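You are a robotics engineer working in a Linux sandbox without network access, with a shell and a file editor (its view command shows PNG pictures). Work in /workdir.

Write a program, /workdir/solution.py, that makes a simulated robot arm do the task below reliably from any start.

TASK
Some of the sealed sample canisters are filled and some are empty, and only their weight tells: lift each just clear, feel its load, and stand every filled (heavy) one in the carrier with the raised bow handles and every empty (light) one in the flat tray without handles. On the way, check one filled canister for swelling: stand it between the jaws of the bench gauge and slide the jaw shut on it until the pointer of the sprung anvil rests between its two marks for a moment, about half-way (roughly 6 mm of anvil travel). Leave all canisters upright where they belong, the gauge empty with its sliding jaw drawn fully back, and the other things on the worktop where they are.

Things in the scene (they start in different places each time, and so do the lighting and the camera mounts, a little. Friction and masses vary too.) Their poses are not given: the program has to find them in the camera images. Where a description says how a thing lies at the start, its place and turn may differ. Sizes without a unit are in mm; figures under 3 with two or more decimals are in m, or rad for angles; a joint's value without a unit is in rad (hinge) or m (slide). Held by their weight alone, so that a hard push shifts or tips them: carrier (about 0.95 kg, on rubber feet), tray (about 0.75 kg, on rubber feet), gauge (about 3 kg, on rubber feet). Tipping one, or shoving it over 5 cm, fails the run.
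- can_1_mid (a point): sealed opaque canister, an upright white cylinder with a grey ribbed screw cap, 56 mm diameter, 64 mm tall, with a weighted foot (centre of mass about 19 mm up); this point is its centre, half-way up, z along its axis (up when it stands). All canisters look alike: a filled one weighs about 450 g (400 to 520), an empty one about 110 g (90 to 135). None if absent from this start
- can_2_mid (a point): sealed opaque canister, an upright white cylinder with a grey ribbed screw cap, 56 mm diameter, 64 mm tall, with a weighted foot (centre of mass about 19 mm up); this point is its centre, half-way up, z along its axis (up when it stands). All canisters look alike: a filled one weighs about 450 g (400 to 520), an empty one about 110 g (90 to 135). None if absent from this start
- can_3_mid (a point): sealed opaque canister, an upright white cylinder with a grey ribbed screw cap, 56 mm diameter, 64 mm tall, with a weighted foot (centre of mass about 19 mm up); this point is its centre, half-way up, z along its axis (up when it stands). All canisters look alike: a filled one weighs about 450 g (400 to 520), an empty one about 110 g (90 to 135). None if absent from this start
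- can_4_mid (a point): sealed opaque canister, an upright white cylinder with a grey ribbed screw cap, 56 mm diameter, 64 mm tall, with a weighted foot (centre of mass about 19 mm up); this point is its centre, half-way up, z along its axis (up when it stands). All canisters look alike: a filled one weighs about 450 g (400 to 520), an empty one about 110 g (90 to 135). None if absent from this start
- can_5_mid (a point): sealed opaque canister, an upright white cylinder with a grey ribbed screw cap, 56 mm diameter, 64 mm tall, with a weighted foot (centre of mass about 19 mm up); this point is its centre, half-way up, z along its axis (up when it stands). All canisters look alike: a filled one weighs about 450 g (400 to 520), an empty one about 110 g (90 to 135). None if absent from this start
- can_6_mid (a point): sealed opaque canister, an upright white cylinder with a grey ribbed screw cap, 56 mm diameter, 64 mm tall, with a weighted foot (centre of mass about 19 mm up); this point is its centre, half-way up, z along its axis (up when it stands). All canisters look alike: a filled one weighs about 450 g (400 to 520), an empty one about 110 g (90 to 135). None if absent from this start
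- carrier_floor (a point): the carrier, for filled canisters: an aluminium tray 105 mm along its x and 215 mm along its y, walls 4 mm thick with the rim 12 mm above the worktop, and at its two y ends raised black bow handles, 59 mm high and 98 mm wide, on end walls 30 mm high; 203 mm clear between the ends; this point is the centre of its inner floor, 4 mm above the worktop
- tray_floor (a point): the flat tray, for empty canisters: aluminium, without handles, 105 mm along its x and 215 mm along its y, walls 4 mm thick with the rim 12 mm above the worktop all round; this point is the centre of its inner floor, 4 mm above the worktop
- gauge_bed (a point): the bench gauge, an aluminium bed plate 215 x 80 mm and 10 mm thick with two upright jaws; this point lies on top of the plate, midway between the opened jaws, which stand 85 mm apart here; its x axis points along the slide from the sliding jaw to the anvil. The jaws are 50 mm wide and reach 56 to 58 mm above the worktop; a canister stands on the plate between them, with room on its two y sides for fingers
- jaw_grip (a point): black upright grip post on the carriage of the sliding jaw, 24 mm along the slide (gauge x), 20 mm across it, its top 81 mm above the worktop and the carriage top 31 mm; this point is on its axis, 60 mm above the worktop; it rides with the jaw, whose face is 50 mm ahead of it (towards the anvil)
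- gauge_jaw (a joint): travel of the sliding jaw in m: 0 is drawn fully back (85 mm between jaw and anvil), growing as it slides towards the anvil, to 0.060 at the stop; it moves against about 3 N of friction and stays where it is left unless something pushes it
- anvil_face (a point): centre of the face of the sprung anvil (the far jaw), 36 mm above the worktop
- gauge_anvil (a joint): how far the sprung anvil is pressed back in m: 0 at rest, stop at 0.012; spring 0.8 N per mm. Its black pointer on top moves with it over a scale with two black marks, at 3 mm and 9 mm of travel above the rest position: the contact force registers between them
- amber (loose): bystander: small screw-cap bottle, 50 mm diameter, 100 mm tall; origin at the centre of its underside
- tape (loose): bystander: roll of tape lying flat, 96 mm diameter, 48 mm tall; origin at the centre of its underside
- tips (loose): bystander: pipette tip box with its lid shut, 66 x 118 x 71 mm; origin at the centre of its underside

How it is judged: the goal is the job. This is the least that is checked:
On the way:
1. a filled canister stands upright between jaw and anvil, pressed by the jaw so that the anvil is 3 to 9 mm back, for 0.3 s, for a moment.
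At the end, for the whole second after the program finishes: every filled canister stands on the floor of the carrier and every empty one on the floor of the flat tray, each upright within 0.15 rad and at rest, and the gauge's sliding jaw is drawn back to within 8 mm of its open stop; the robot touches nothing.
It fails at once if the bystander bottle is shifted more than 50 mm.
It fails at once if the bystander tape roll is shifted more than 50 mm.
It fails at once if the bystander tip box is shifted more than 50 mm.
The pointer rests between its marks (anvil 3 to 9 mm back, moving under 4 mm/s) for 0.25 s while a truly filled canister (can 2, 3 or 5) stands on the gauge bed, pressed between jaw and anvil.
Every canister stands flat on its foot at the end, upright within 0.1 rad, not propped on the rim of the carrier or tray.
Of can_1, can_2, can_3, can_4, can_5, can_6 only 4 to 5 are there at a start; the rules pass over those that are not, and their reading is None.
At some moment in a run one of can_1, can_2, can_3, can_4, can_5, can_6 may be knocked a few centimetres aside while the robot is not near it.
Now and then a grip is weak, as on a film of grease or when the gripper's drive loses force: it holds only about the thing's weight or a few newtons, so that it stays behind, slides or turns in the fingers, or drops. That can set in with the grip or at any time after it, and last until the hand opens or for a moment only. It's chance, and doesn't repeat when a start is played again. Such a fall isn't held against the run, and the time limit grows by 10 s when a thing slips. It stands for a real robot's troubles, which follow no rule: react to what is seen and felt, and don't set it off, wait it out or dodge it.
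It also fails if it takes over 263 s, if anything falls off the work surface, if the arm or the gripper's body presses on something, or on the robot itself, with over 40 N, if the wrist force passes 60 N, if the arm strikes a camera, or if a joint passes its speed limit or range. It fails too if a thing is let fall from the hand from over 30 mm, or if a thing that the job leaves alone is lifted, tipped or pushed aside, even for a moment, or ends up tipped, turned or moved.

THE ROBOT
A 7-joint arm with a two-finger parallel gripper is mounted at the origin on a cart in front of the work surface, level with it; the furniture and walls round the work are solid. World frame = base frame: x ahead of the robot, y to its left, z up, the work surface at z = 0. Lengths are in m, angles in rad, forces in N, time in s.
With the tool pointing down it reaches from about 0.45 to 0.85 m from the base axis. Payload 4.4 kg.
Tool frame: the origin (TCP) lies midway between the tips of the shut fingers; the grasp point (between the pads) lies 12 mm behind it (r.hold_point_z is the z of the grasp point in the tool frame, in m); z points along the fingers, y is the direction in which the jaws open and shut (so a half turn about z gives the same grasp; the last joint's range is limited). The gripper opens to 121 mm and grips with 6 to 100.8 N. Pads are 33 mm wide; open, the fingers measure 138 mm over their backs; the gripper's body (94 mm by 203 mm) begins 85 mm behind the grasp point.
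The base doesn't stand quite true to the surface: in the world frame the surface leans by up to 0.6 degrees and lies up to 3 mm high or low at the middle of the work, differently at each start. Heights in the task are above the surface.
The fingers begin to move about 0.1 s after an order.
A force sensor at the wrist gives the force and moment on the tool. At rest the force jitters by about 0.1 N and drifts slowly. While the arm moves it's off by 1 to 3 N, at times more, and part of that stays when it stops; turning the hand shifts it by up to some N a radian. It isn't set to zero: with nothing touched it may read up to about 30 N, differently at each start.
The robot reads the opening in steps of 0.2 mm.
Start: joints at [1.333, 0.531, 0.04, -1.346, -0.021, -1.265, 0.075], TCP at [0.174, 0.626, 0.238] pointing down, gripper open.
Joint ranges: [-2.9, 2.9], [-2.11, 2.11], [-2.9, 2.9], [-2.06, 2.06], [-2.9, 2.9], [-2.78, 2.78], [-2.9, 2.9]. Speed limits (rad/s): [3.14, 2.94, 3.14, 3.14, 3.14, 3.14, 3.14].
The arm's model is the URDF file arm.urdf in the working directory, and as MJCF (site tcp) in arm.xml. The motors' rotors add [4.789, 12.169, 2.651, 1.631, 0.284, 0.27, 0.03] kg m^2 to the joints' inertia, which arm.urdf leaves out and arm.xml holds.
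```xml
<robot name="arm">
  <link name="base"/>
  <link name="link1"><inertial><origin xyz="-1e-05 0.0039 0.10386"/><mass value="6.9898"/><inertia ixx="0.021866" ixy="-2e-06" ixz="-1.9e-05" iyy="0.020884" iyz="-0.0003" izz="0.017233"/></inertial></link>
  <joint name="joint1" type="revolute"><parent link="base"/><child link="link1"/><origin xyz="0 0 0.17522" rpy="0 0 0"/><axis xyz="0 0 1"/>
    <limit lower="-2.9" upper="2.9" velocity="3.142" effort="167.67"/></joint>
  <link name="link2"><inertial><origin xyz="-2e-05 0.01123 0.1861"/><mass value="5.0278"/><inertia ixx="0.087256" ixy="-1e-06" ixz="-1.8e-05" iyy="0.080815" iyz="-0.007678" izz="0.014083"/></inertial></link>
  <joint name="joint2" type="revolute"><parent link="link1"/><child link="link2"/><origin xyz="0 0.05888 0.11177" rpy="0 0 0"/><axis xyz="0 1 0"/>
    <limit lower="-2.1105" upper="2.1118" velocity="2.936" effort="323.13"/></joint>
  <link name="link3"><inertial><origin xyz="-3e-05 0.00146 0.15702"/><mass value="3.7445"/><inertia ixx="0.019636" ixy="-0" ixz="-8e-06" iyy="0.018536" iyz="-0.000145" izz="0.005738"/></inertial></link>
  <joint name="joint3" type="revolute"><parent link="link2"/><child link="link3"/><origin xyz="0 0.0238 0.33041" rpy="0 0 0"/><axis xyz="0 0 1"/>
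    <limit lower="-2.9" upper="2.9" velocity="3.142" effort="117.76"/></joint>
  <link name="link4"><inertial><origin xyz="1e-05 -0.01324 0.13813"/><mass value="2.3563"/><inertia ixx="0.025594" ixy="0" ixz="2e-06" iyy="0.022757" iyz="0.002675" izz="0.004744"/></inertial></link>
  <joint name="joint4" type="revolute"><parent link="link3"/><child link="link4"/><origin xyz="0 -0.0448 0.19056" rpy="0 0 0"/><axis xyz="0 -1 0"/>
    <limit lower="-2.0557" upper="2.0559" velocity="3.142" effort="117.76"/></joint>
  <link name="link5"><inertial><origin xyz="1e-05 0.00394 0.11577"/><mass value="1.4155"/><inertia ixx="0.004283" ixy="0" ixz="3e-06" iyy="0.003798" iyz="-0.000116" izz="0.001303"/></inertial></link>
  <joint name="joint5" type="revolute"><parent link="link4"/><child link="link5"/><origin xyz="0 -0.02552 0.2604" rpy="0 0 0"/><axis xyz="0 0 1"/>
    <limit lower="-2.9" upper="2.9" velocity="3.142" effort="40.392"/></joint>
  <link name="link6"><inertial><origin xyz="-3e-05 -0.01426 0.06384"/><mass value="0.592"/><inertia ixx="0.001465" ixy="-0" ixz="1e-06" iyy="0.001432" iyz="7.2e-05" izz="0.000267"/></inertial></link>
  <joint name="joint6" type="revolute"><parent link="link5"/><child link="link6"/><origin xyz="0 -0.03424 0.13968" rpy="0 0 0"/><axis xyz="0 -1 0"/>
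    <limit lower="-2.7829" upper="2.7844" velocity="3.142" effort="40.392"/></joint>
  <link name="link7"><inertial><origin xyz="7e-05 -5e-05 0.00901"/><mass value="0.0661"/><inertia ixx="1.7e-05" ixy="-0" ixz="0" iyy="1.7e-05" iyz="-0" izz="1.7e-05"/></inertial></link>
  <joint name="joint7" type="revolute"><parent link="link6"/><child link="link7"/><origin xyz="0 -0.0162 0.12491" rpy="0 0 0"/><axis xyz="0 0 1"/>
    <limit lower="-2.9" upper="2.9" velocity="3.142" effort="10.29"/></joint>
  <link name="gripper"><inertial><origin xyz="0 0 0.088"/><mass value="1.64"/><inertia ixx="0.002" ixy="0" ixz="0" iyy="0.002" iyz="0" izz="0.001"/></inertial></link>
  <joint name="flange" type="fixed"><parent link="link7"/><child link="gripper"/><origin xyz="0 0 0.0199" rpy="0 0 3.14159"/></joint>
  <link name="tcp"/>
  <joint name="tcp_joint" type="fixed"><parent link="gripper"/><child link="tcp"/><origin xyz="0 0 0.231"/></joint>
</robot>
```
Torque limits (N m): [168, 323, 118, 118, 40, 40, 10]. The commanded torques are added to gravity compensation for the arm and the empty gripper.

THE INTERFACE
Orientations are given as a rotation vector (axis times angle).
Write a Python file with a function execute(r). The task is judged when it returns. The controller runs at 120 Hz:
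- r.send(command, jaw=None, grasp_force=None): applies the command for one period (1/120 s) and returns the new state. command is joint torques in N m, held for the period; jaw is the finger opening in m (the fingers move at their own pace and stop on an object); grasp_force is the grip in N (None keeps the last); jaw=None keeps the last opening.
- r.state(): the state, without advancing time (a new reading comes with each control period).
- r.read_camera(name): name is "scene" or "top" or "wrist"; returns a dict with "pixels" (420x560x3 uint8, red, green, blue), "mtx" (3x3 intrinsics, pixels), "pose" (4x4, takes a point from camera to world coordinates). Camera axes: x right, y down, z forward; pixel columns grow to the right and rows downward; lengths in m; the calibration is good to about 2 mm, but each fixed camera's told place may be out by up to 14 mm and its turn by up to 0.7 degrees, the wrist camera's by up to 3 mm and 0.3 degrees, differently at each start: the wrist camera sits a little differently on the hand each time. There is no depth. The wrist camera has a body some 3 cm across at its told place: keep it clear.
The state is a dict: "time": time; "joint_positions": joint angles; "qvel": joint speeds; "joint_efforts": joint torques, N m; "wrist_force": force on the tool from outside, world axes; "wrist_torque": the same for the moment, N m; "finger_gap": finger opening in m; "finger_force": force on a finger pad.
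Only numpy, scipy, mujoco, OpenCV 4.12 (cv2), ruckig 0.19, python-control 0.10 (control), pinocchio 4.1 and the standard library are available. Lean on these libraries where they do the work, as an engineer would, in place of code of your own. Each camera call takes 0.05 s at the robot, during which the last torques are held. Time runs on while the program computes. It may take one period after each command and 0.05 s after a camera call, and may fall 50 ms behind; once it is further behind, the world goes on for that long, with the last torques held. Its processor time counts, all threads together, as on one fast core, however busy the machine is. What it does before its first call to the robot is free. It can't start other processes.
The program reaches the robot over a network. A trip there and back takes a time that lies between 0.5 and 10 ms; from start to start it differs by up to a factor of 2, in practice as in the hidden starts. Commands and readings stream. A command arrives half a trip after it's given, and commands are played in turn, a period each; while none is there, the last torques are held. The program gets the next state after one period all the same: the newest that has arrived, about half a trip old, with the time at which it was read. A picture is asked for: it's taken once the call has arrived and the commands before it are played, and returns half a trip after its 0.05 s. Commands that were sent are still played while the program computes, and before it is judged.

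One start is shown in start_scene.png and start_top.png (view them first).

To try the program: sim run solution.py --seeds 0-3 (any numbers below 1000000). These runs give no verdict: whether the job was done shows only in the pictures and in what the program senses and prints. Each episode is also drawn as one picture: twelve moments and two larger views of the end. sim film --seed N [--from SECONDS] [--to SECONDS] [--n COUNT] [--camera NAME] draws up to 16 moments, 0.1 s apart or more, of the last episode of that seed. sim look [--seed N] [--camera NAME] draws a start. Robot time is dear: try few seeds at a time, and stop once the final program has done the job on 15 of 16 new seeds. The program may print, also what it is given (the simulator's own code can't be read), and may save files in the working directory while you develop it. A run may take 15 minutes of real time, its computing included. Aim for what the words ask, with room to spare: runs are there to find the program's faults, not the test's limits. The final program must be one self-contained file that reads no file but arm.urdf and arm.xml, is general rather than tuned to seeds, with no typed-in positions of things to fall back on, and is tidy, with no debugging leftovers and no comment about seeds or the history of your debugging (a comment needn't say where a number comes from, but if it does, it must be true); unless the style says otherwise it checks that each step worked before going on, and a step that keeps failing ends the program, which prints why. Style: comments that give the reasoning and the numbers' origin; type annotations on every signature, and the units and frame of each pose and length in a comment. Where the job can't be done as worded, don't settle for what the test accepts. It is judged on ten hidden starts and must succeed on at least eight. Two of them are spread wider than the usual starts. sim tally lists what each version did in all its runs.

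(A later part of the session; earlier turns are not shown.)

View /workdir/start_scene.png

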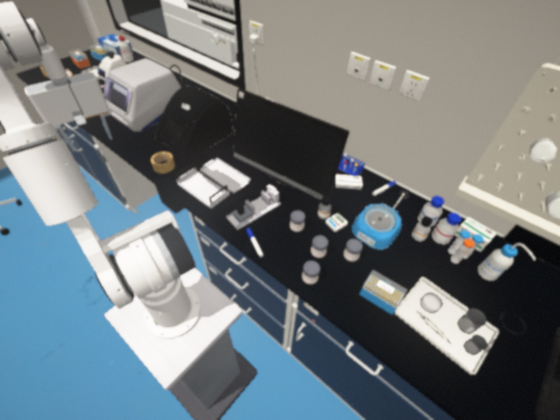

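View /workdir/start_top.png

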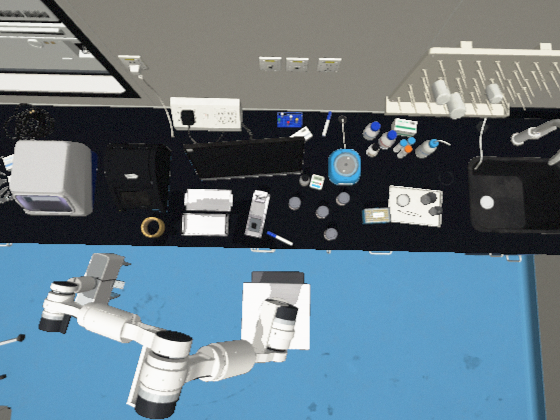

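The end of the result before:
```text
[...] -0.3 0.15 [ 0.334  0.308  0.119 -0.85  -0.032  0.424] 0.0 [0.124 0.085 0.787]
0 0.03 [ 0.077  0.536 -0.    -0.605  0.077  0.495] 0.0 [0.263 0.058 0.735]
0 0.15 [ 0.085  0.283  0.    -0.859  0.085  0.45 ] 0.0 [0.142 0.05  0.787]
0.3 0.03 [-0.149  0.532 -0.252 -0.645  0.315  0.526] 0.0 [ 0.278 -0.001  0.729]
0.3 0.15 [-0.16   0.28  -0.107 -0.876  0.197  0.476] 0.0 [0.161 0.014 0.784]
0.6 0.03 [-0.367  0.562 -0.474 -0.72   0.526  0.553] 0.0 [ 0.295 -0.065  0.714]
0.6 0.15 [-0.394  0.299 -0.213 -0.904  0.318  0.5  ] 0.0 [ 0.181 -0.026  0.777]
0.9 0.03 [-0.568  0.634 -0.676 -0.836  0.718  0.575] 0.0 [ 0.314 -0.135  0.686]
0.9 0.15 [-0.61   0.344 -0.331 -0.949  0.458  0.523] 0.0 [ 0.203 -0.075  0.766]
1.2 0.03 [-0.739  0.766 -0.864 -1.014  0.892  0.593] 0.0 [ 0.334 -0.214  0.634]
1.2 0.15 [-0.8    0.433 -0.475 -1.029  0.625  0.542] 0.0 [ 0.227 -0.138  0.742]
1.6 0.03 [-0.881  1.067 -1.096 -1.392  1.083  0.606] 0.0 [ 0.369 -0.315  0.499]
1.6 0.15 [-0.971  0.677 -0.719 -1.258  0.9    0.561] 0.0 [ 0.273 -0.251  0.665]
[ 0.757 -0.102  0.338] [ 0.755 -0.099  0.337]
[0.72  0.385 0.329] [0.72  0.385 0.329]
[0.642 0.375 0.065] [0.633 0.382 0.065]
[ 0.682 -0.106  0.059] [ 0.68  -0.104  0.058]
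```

```bash
cd /workdir; cat > dev/arm.py <<'E'
from __future__ import annotations

import itertools
from collections import deque
from dataclasses import dataclass, field
from typing import Any, Callable, Optional, Sequence

import cv2
import mujoco
import numpy as np
from scipy.interpolate import CubicSpline
from scipy.optimize import least_squares
from scipy.spatial.transform import Rotation

Array = np.ndarray
DT = 1 / 120
G = 9.81
ELBOW = -1.1
def down(yaw: float) -> Array:
    c, s = np.cos(yaw), np.sin(yaw)
    return np.array([[c, s, 0.0], [s, -c, 0.0], [0.0, 0.0, -1.0]])

class Arm:
    def __init__(self, r):
        self.r=r
        self.model=mujoco.MjModel.from_xml_path('arm.xml'); self.data=mujoco.MjData(self.model)
        self.s=r.state(); self.q=self.s['joint_positions'].copy()
        self.integral=np.zeros(7); self.log=[]; self.jaw=0.121; self.force=40
        self.prev=(self.q.copy(),np.zeros(7))
        self.W=np.array([18,18,18,18,24,24,30.])
        self.fr=np.zeros(7)
    def fk(self,q):
        d=self.data; d.qpos[:]=q; mujoco.mj_kinematics(self.model,d); mujoco.mj_comPos(self.model,d)
        J=np.zeros((6,7)); mujoco.mj_jacSite(self.model,d,J[:3],J[3:],0)
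        return d.site_xpos[0].copy(),d.site_xmat[0].reshape(3,3).copy(),J
    def ik(self,p,R,q,q3=ELBOW):
        q=q.copy(); q[2]=q3; fr=[0,1,3,4,5,6]
        for _ in range(30):
            p0,R0,J=self.fk(q); e=np.r_[p-p0,cv2.Rodrigues(R@R0.T)[0].ravel()]
            if np.abs(e).max()<1e-6: return q
            dq=np.linalg.solve(J[:,fr],e); q[fr]+=dq*min(1,0.3/np.abs(dq).max())
        raise RuntimeError('ik')
    def tick(self,q,qd,qdd):
        m,d=self.model,self.data; s=self.s
        e=self.prev[0]-s['joint_positions']; ed=self.prev[1]-s['qvel']
        d.qpos[:]=s['joint_positions']; d.qvel[:]=0; mujoco.mj_forward(m,d); g=d.qfrc_bias.copy()
        d.qvel[:]=qd; mujoco.mj_forward(m,d)
        M=np.zeros((7,7)); mujoco.mj_fullM(m,M,d.qM)
        W=self.W
        self.integral+=M@(W**2*e)*4*DT
        tau=M@(qdd+W**2*e+1.6*W*ed)+d.qfrc_bias-g+self.integral+self.fr*np.tanh(qd/0.02)
        self.s=self.r.send(tau,jaw=self.jaw,grasp_force=self.force)
        self.log.append(np.r_[s['time'],q,qd,qdd,s['joint_positions'],s['qvel'],tau,s['wrist_force'],s['wrist_torque'],s['finger_gap'],s['finger_force'],tau-M@qdd-d.qfrc_bias+g])
        self.prev=(q,qd); self.q=q
    def hold(self,t):
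        for _ in range(int(t/DT)): self.tick(self.q,np.zeros(7),np.zeros(7))
    def move(self,p,yaw,T):
        p0,R0,_=self.fk(self.q); y0=np.arctan2(R0[1,0],R0[0,0]); q=self.q; qs=[q]; a=q[2]
        u=np.linspace(0,1,21)
        for s in u[1:]:
            q=self.ik(p0+(np.array(p)-p0)*s,down(y0+(yaw-y0)*s),q,a+(ELBOW-a)*s); qs.append(q)
        sp=CubicSpline(u,qs); n=int(T/DT); t=np.arange(1,n+1)/n
        s=10*t**3-15*t**4+6*t**5; sd=(30*t**2*(1-t)**2/T)[:,None]; sdd=((60*t-180*t**2+120*t**3)/T**2)[:,None]
        for a,b,c in zip(sp(s),sp(s,1)*sd,sp(s,2)*sd**2+sp(s,1)*sdd): self.tick(a,b,c)
    def look(self,n='wrist'):
        self.hold(0.3)
        c=self.r.read_camera(n); c['q']=self.s['joint_positions']; return c
E
cat dev/arm.py > dev/p1.py; cat >> dev/p1.py <<'E'
import pickle,time
def execute(r):
    a=Arm(r); V=[]
    V.append(a.look('top'));V.append(a.look('scene'))
    a.move([0.33,0.42,0.28],0.6,2)
    for p,y,T in [([0.41,0.25,0.28],0,1.5),([0.45,0.0,0.28],0,1.5),([0.42,-0.3,0.28],0,1.5),([0.45,-0.3,0.16],0,1.2),([0.47,-0.3,0.16],-1.57,2),([0.50,0.0,0.16],0,2),([0.5,0.0,0.16],1.0,1.5),([0.43,0.25,0.16],0,1.5),([0.46,0.25,0.16],1.57,1.8)]:
        a.move(p,y,T); V.append(a.look())
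    a.jaw=0.0;a.hold(2);V.append(a.look());a.jaw=0.08;a.hold(1.5);V.append(a.look())
    pickle.dump((V,np.array(a.log)),open('dev/p1_%d.pkl'%int(time.time()),'wb'))
E
python -c "import mujoco;print(mujoco.__version__, mujoco.mj_fullM.__doc__); import matplotlib"; sim run dev/p1.py --seeds 0; ls dev
```

```text
3.10.0 mj_fullM(m: mujoco._structs.MjModel, d: mujoco._structs.MjData, dst: typing.Annotated[numpy.typing.NDArray[numpy.float64], "[m, n]", "flags.writeable", "flags.c_contiguous"]) -> None

Convert sparse inertia matrix into full (i.e. dense) matrix.

seed 0: stopped at 0.00 s: the program stopped with an error, or used up its computing time (0.0 s)
  peaks (forces smoothed over 0.04 s; joint_speed as a share of its limit): {'wrist_N': 0.0, 'joint_speed': 0.0}
  printed:
    Traceback (most recent call last):
      File "/workdir/dev/p1.py", line 71, in execute
        V.append(a.look('top'));V.append(a.look('scene'))
                 ~~~~~~^^^^^^^
      File "/workdir/dev/p1.py", line 66, in look
        self.hold(0.3)
        ~~~~~~~~~^^^^^
      File "/workdir/dev/p1.py", line 56, in hold
        for _ in range(int(t/DT)): self.tick(self.q,np.zeros(7),np.zeros(7))
                                   ~~~~~~~~~^^^^^^^^^^^^^^^^^^^^^^^^^^^^^^^^
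      File "/workdir/dev/p1.py", line 48, in tick
        M=np.zeros((7,7)); mujoco.mj_fullM(m,M,d.qM)
                           ~~~~~~~~~~~~~~~^^^^^^^^^^
    TypeError: mj_fullM(): incompatible function arguments. The following argument types are supported:
        1. (m: mujoco._structs.MjModel, d: mujoco._structs.MjData, dst: typing.Annotated[numpy.typing.NDArray[numpy.float64], "[m, n]", "flags.writeable", "flags.c_contiguous"]) -> None
    
    Invoked with: <mujoco._structs.MjModel object at 0x7f278570cbb0>, array([[0., 0., 0., 0., 0., 0., 0.],
           [0., 0., 0., 0., 0., 0., 0.],
           [0., 0., 0., 0., 0., 0., 0.],
           [0., 0., 0., 0., 0., 0., 0.],
           [0., 0., 0., 0., 0., 0., 0.],
           [0., 0., 0., 0., 0., 0., 0.],
           [0., 0., 0., 0., 0., 0., 0.]]), array([ 7.10257182e+00,  1.58920684e+01, -2.32980160e-01,  3.51072614e+00,
            2.17794127e-01,  1.21724496e+00,  2.46789285e+00,  7.98246210e-03,
           -8.59619333e-01,  7.81283559e-03,  3.78445934e-01, -5.42545383e-02,
            2.07639986e-01,  6.16570840e-02,  2.62303713e-01,  3.65936012e-01,
           -6.50608741e-03,  1.47071609e-01,  4.76940112e-02,  4.43267711e-02,
            2.09765463e-02,  3.13170005e-02, -3.94662092e-07,  3.06820772e-04,
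            1.98424577e-05, -8.75305610e-04, -4.71182725e-07, -1.01399217e-03])
1 run
arm.py
k.py
k2.py
m.png
m.py
o.png
o.py
p0.pkl
p0.py
p1.py
```

```bash
cd /workdir; sed -i 's/mj_fullM(m,M,d.qM)/mj_fullM(m,d,M)/' dev/arm.py dev/p1.py; sim run dev/p1.py --seeds 0; ls dev
cat > dev/v.py <<'E'
import pickle,glob,cv2,numpy as np
import matplotlib; matplotlib.use('Agg'); import matplotlib.pyplot as plt
V,L=pickle.load(open(sorted(glob.glob('dev/p1_*.pkl'))[-1],'rb'))
ims=[v['pixels'][...,::-1] for v in V[2:]]; ims+= [ims[0]*0]*(12-len(ims))
cv2.imwrite('dev/v.png',np.vstack([np.hstack(ims[k:k+3]) for k in range(0,12,3)]))
t=L[:,0];f,ax=plt.subplots(9,2,figsize=(18,18))
for j in range(7):
    ax[j,0].plot(t[1:],1e3*(L[:-1,1+j]-L[1:,22+j]));ax[j,1].plot(L[:,8+j],L[:,51+j],'.',ms=2)
ax[7,0].plot(t,L[:,43:46]);ax[7,1].plot(t,L[:,46:49]);ax[8,0].plot(t,L[:,49]);ax[8,1].plot(t[1:],np.diff(t))
plt.tight_layout();plt.savefig('dev/l.png',dpi=90)
E
python dev/v.py
```

View /workdir/dev/v.png

View /workdir/dev/l.png

```text
seed 0: ran (25.89 s)
  peaks (forces smoothed over 0.04 s; joint_speed as a share of its limit): {'wrist_N': 1.43, 'joint_speed': 0.61}
seed 0 drawn, picture: /workdir/pics/film_3_0.png
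1 run
arm.py
k.py
k2.py
m.png
m.py
o.png
o.py
p0.pkl
p0.py
p1.py
p1_1799224999.pkl
```

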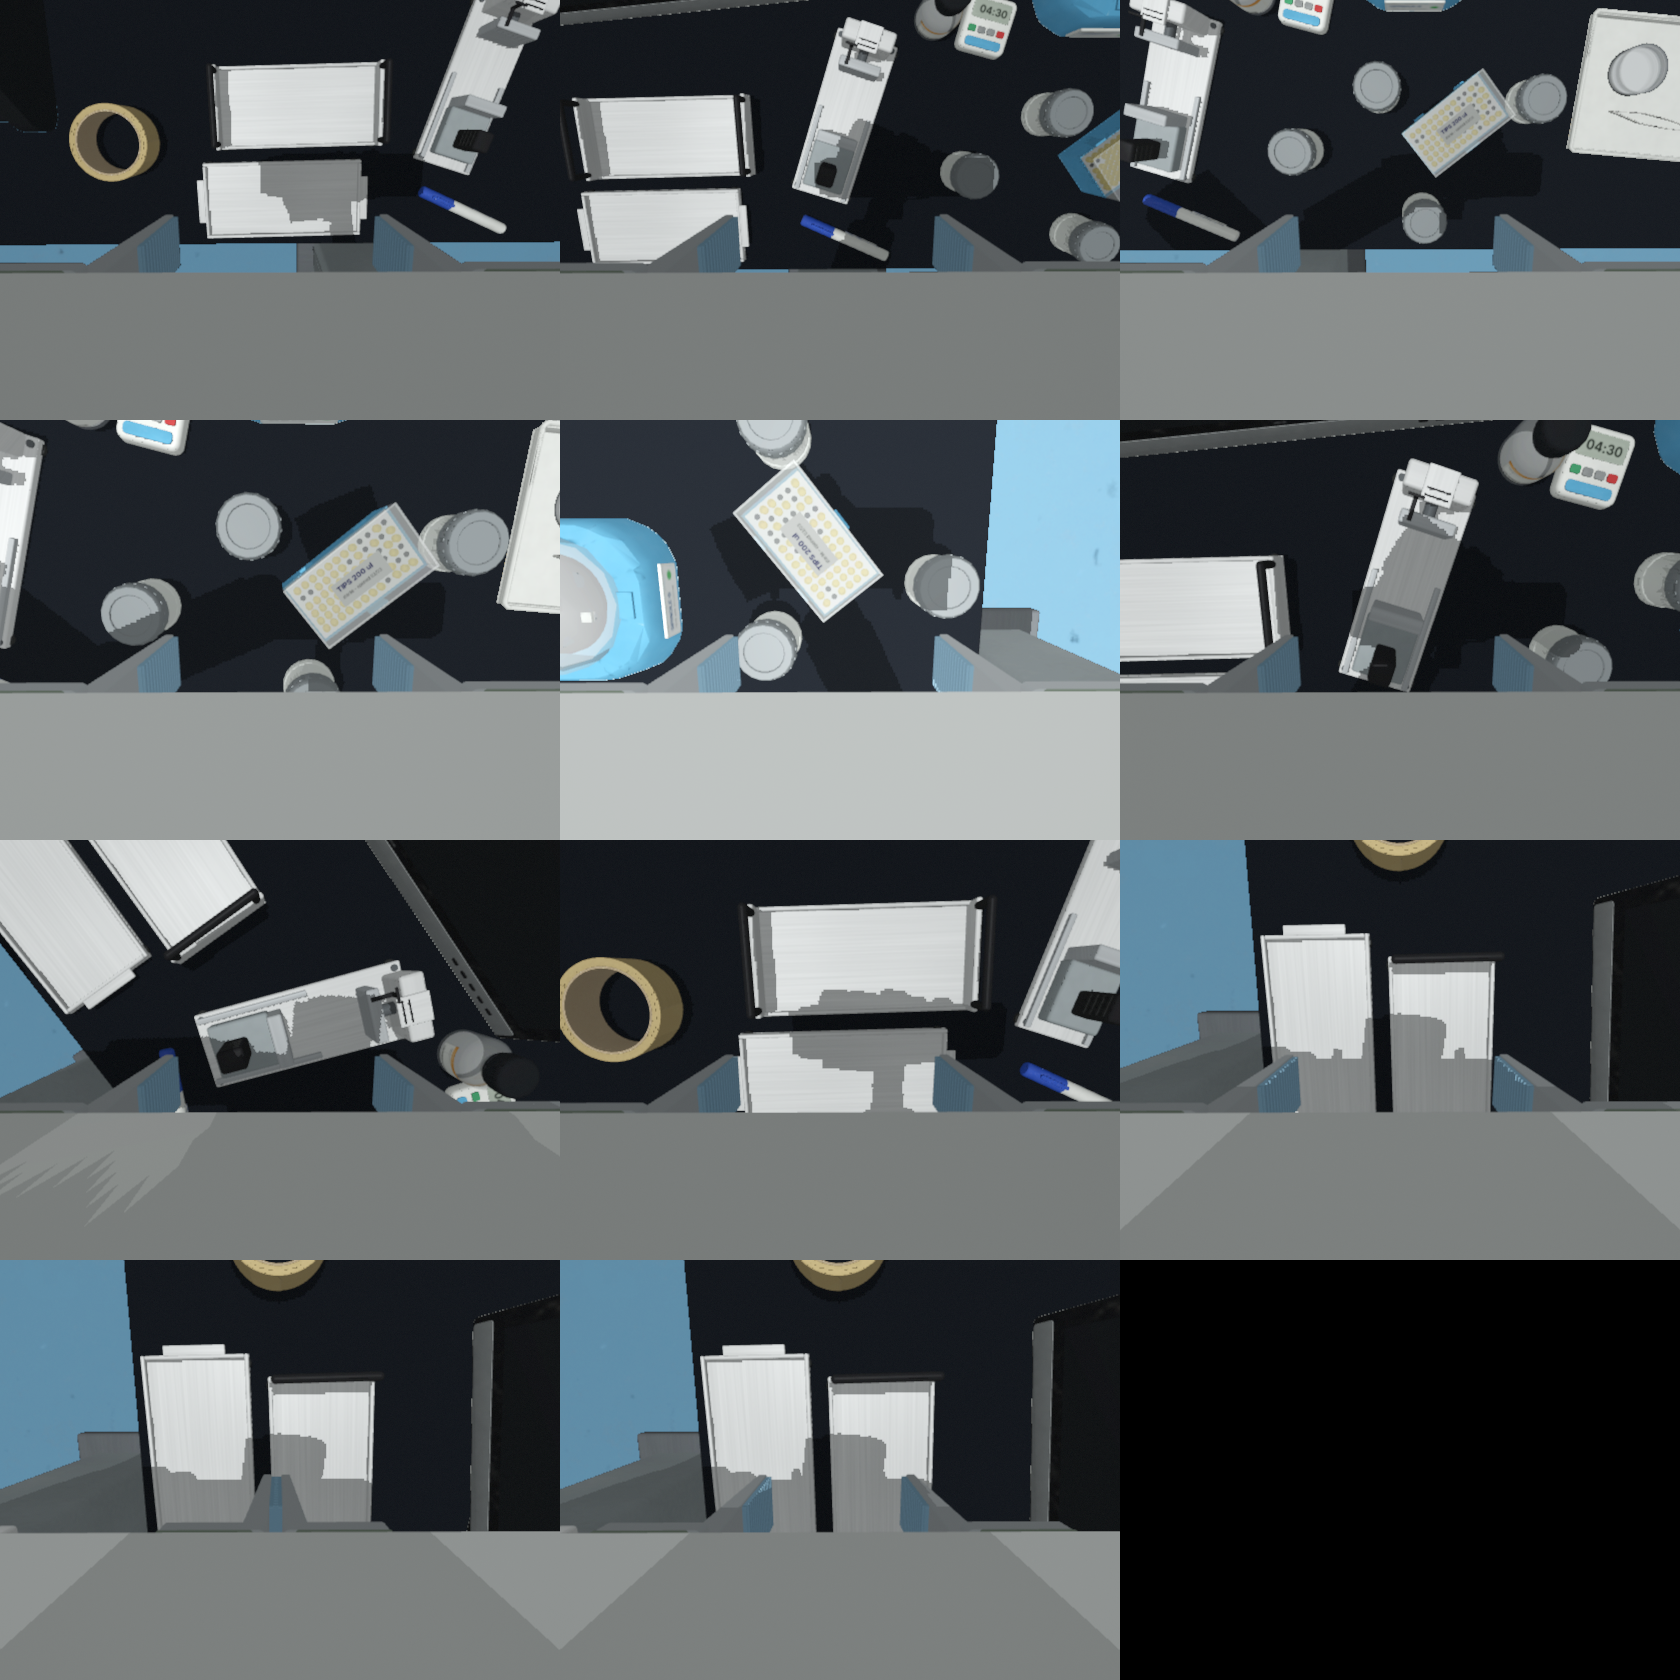

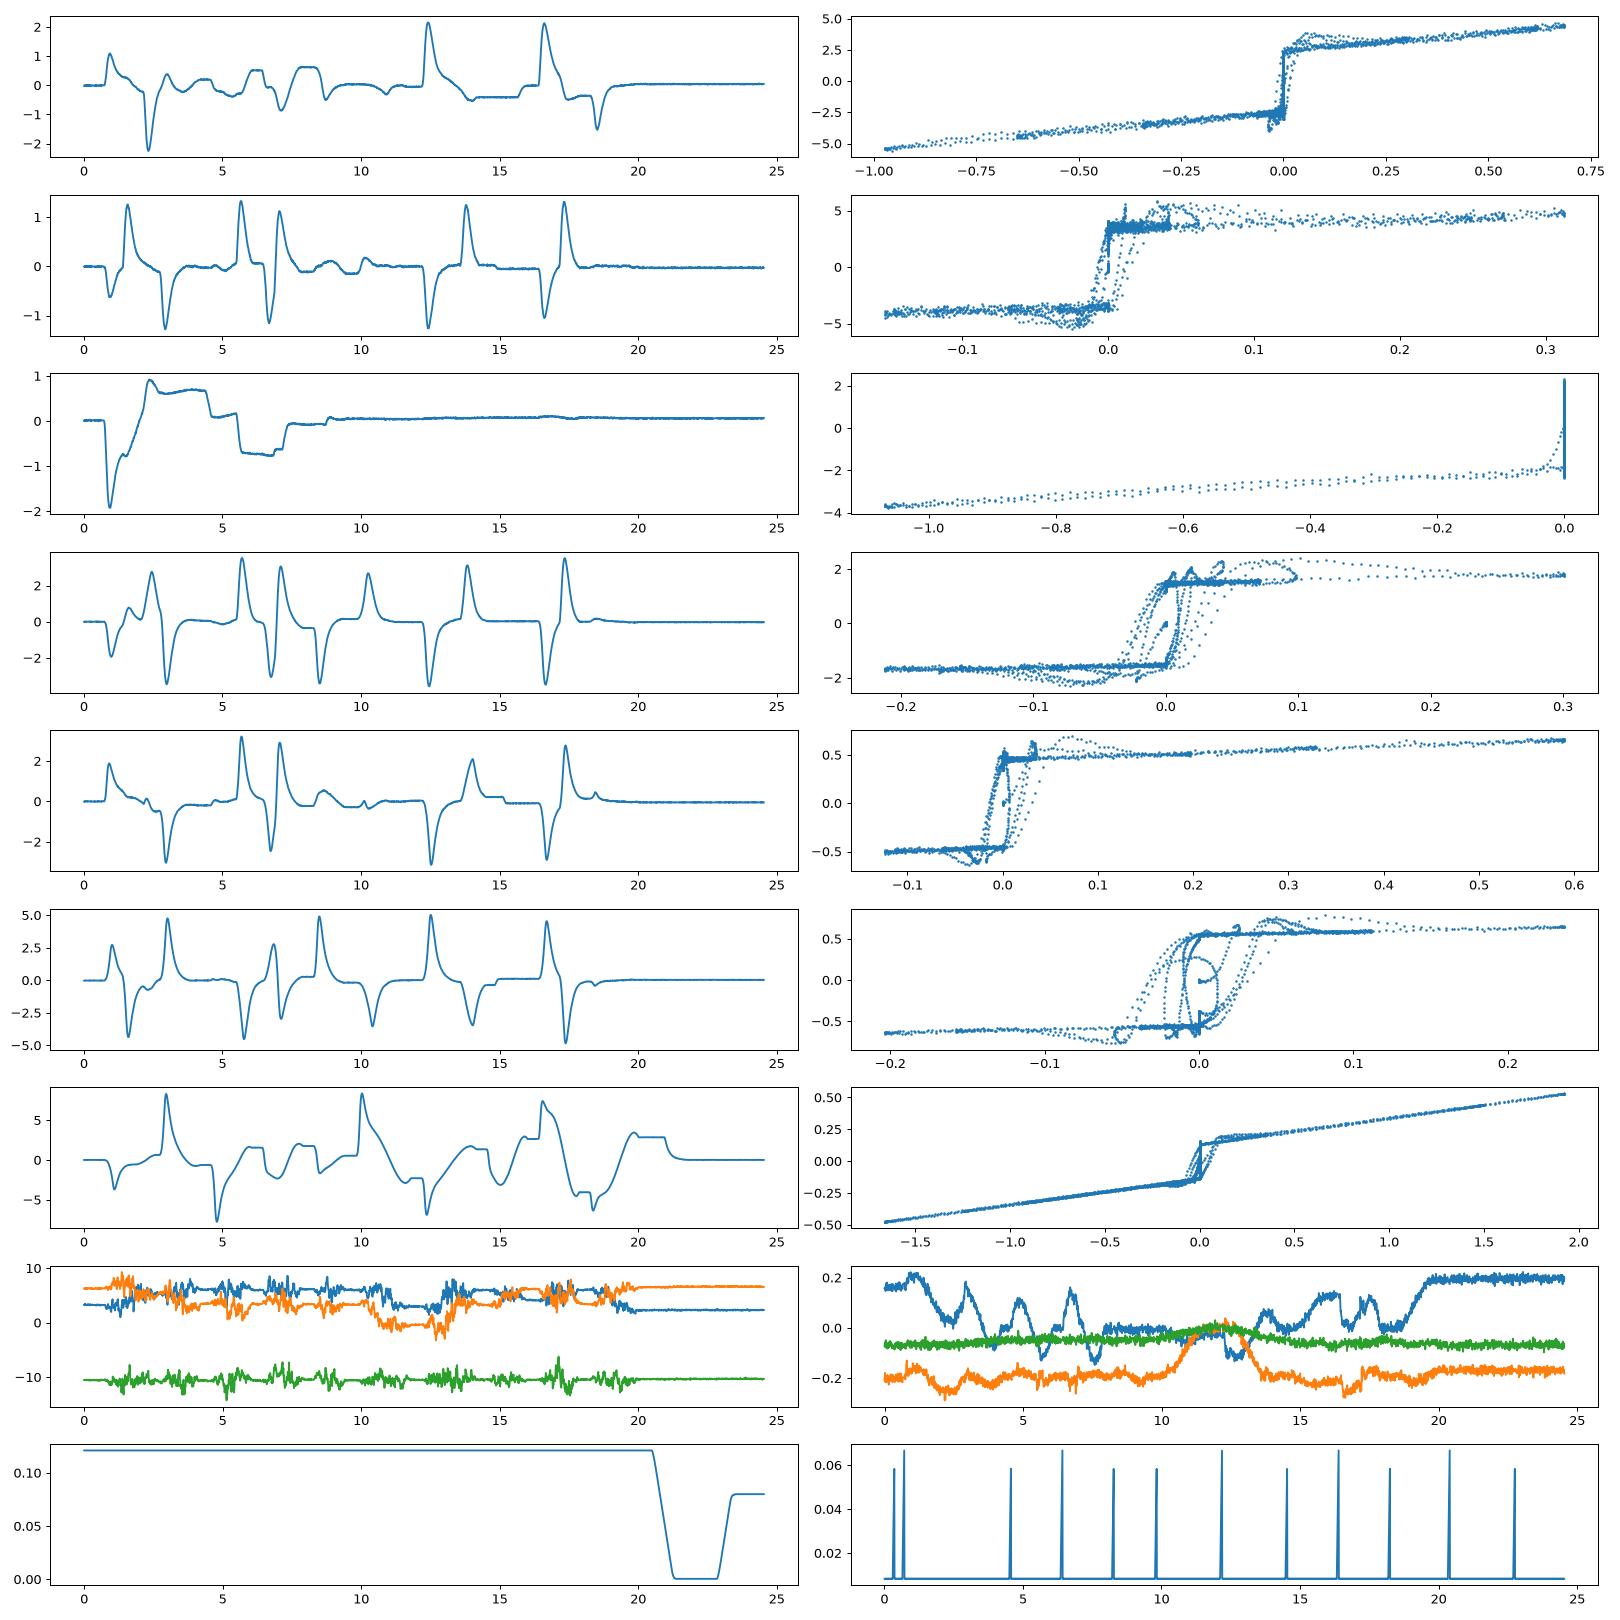

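```bash
cd /workdir; cat > dev/z.py <<'E'
import pickle,glob,cv2,numpy as np
V,L=pickle.load(open(sorted(glob.glob('dev/p1_*.pkl'))[-1],'rb'))
def c(i,x,y,w=280,h=280): 
    im=V[i]['pixels'][y:y+h,x:x+w,::-1]; return cv2.resize((255*(im/255)**.8).astype('u1'),(840,840),interpolation=cv2.INTER_CUBIC)
cv2.imwrite('dev/z.png',np.vstack([np.hstack([c(7,170,10),c(8,180,30)]),np.hstack([c(5,70,20,240,240),c(2,280,0)])]))
E
python dev/z.py
```

View /workdir/dev/z.png

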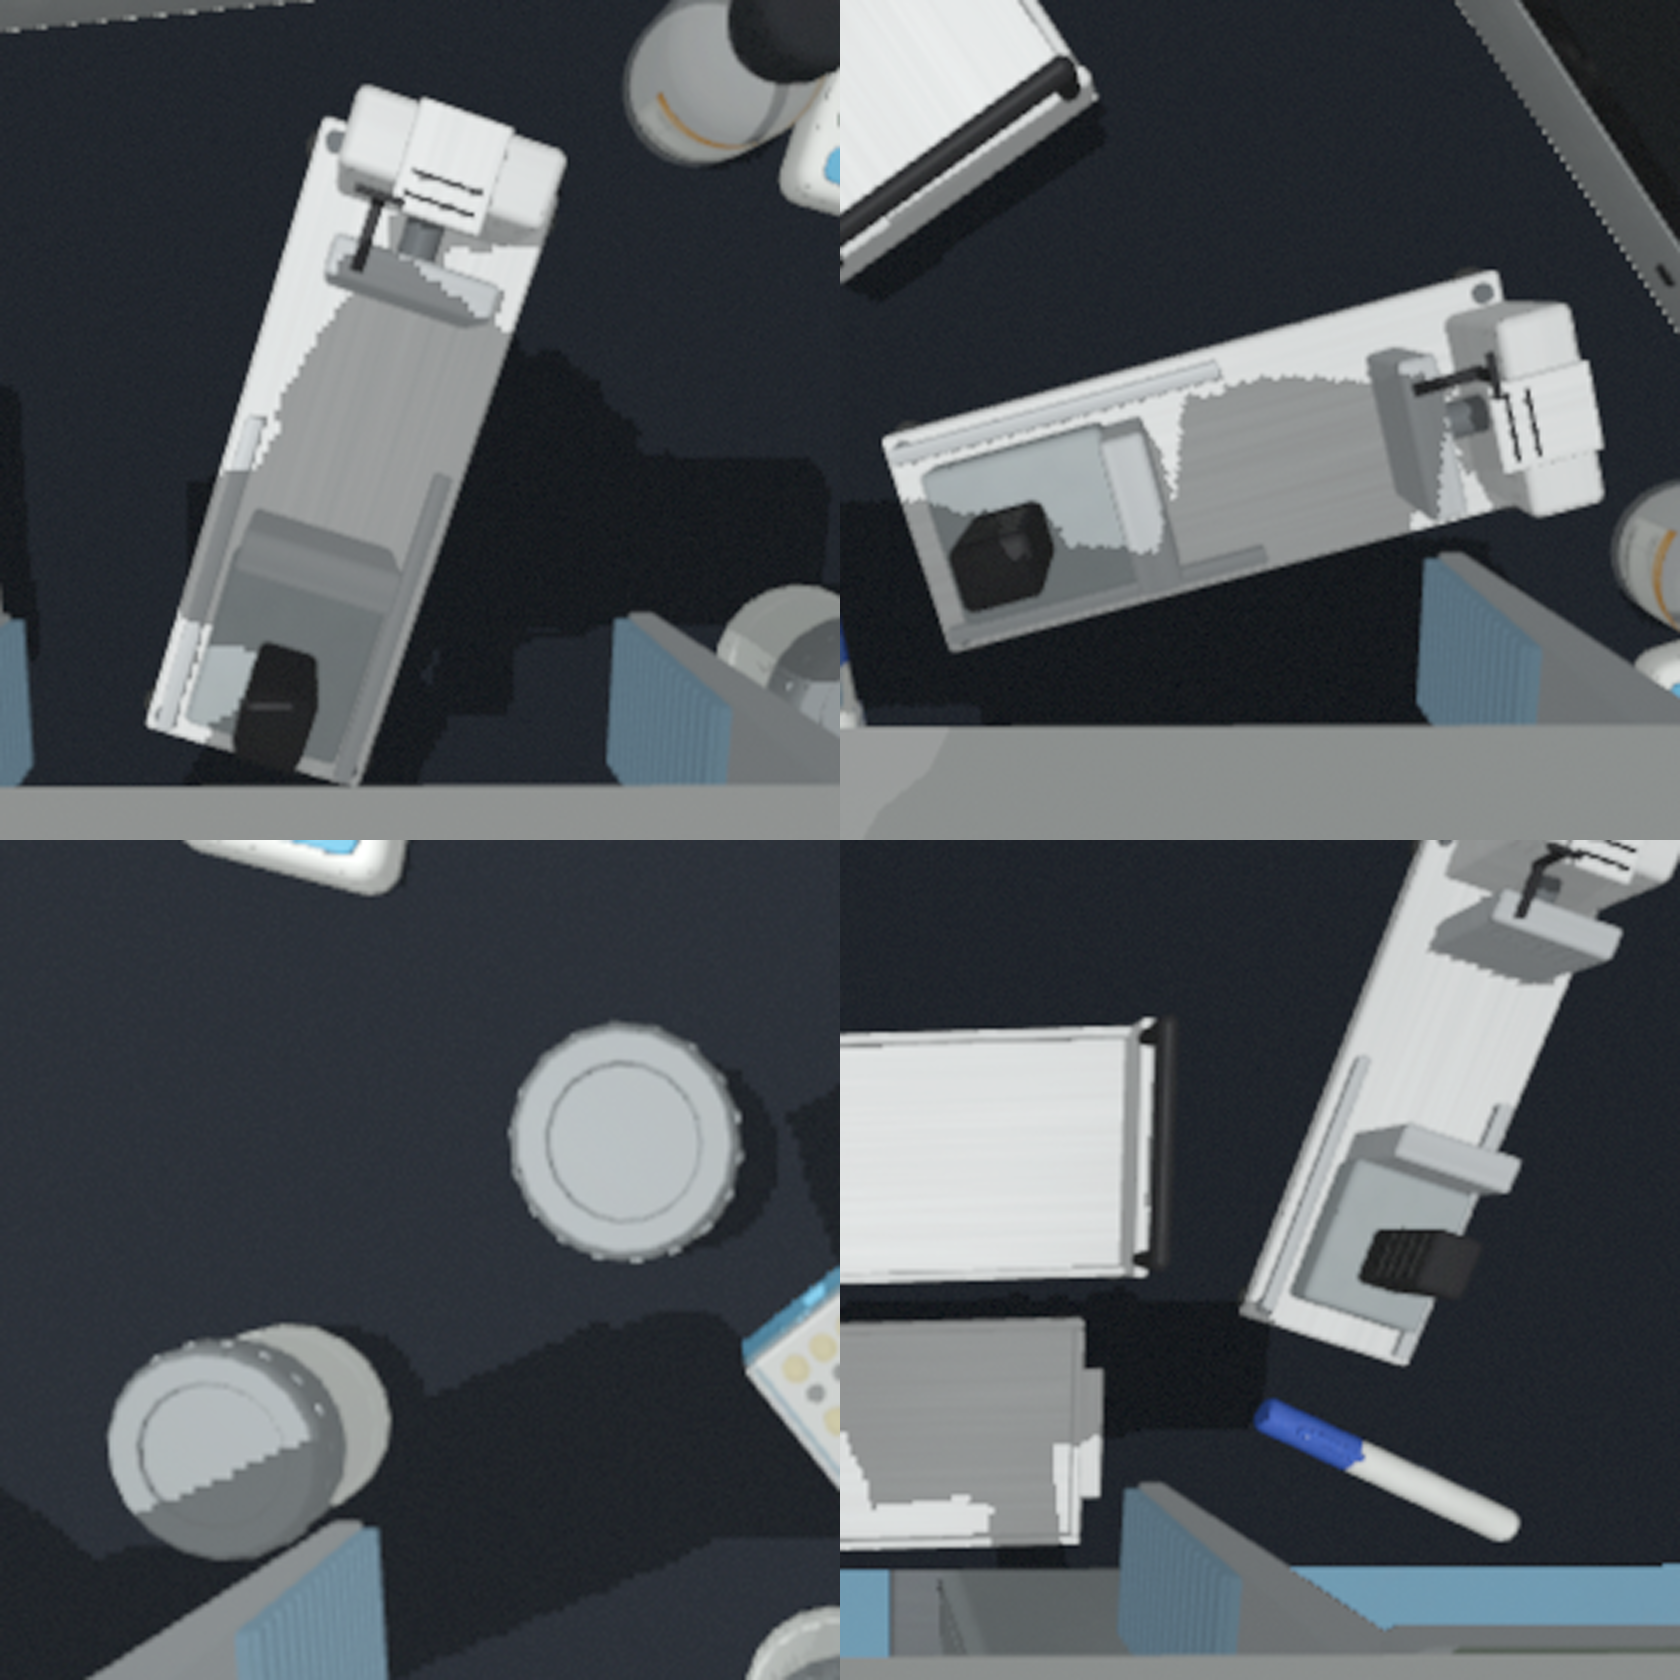

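```bash
cd /workdir; cat > dev/g.py <<'E'
import pickle,glob,cv2,numpy as np
from scipy.optimize import least_squares
np.set_printoptions(precision=4,suppress=True)
V,L=pickle.load(open(sorted(glob.glob('dev/p1_*.pkl'))[0],'rb'))
def proj(c,P):
    T=np.linalg.inv(c['pose']);p=P@T[:3,:3].T+T[:3,3];p=p@c['mtx'].T;return p[...,:2]/p[...,2:]
def px(i,x,y):
    o={7:(170,10,0),8:(180,30,840)}[i];return np.array([(x-o[2]+.5)/3-.5+o[0],(y+.5)/3-.5+o[1]])
def tri(a,b):
    s=least_squares(lambda p:np.r_[proj(V[7],p)-px(7,*a),proj(V[8],p)-px(8,*b)],[.5,0,0]);return s.x,s.fun
P={'FL':((324,116),(1497,270)),'RL':((146,722),(882,438)),'RR':((355,787),(955,653)),'m1a':((404,192),(1507,397)),'m1b':((473,215),(1520,461)),'m2a':((414,171),(1528,391)),'m2b':((483,193),(1541,455)),'stem0':((357,269),(1414,389)),'stem1':((380,200),(1494,374)),'jawbackL':((236,560),(1099,436)),'jawbackR':((385,612),(1143,600)),'blockFR':((567,153),(1604,497)),'blockFL':((364,84),(1569,303)),'anvR':((498,320),(1440,518))}
R={k:tri(*v) for k,v in P.items()}
ex=R['FL'][0]-R['RL'][0];print(np.linalg.norm(ex));ex[2]=0;ex/=np.linalg.norm(ex);ey=np.cross([0,0,1],ex);o=(R['FL'][0]+R['RR'][0])/2;print(o,ex);o[2]=0
for k,(p,f) in R.items():print(k,np.array([(p-o)@ex,(p-o)@ey,p[2]])*1e3,f)
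out=[]
for i,z in [(7,.01),(7,.06),(8,.06),(3,.06),(3,.081),(3,.01)]:
    a,b=np.meshgrid(np.arange(-.13,.13,.00025),np.arange(.06,-.06,-.00025))
    uv=proj(V[i],o+a[...,None]*ex+b[...,None]*ey+[0,0,z]).astype('f4')
    im=cv2.remap(V[i]['pixels'][...,::-1],uv[...,0],uv[...,1],cv2.INTER_CUBIC)
    for x in range(-120,130,20): cv2.line(im,((x+130)*4,0),((x+130)*4,480),(0,150,0));cv2.putText(im,str(x),((x+130)*4,12),0,.4,(0,255,255))
    for y in range(-40,50,20): cv2.line(im,(0,(60-y)*4),(1040,(60-y)*4),(0,150,0))
    out.append(im)
cv2.imwrite('dev/z.png',np.vstack([np.hstack(out[k:k+2]) for k in (0,2,4)]))
E
python dev/g.py
```

View /workdir/dev/z.png

```text
0.20904860854904594
[ 0.5302 -0.0055  0.0278] [ 0.954  -0.2998  0.    ]
FL [102.1318  37.6145  22.8153] [ 0.1427  0.2637  0.1664 -0.2645]
RL [-106.8777   37.6145   18.77  ] [ 0.2805  0.5722  0.301  -0.5294]
RR [-102.1318  -37.6145   32.7983] [ 0.1316  0.2778  0.1455 -0.265 ]
m1a [78.4497  7.9935 84.3165] [ 0.3337  0.6303  0.3931 -0.639 ]
m1b [ 78.8987 -10.8767  82.4535] [ 0.1831  0.3497  0.2176 -0.3576]
m2a [84.7892  7.3638 81.883 ] [ 0.1029  0.1937  0.1216 -0.197 ]
m2b [ 85.5026 -11.6153  79.7971] [ 0.022   0.0418  0.0262 -0.0429]
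stem0 [58.0849 13.9511 67.5393] [ 0.137   0.2612  0.1589 -0.2608]
stem1 [75.5004 14.1122 84.0425] [-0.352  -0.6637 -0.4129  0.6698]
jawbackL [-33.8473  23.0536  54.2731] [ 0.1519  0.3026  0.1683 -0.2889]
jawbackR [-32.2798 -23.9037  73.6116] [ 0.6722  1.3742  0.7606 -1.3405]
blockFR [103.2772 -30.3724  72.1293] [-0.0072 -0.0137 -0.0087  0.0142]
blockFL [102.9824  26.6844  73.5719] [ 0.0005  0.001   0.0006 -0.001 ]
anvR [ 58.2088 -28.0972  60.3663] [-0.5056 -0.9858 -0.5967  1.0021]
```

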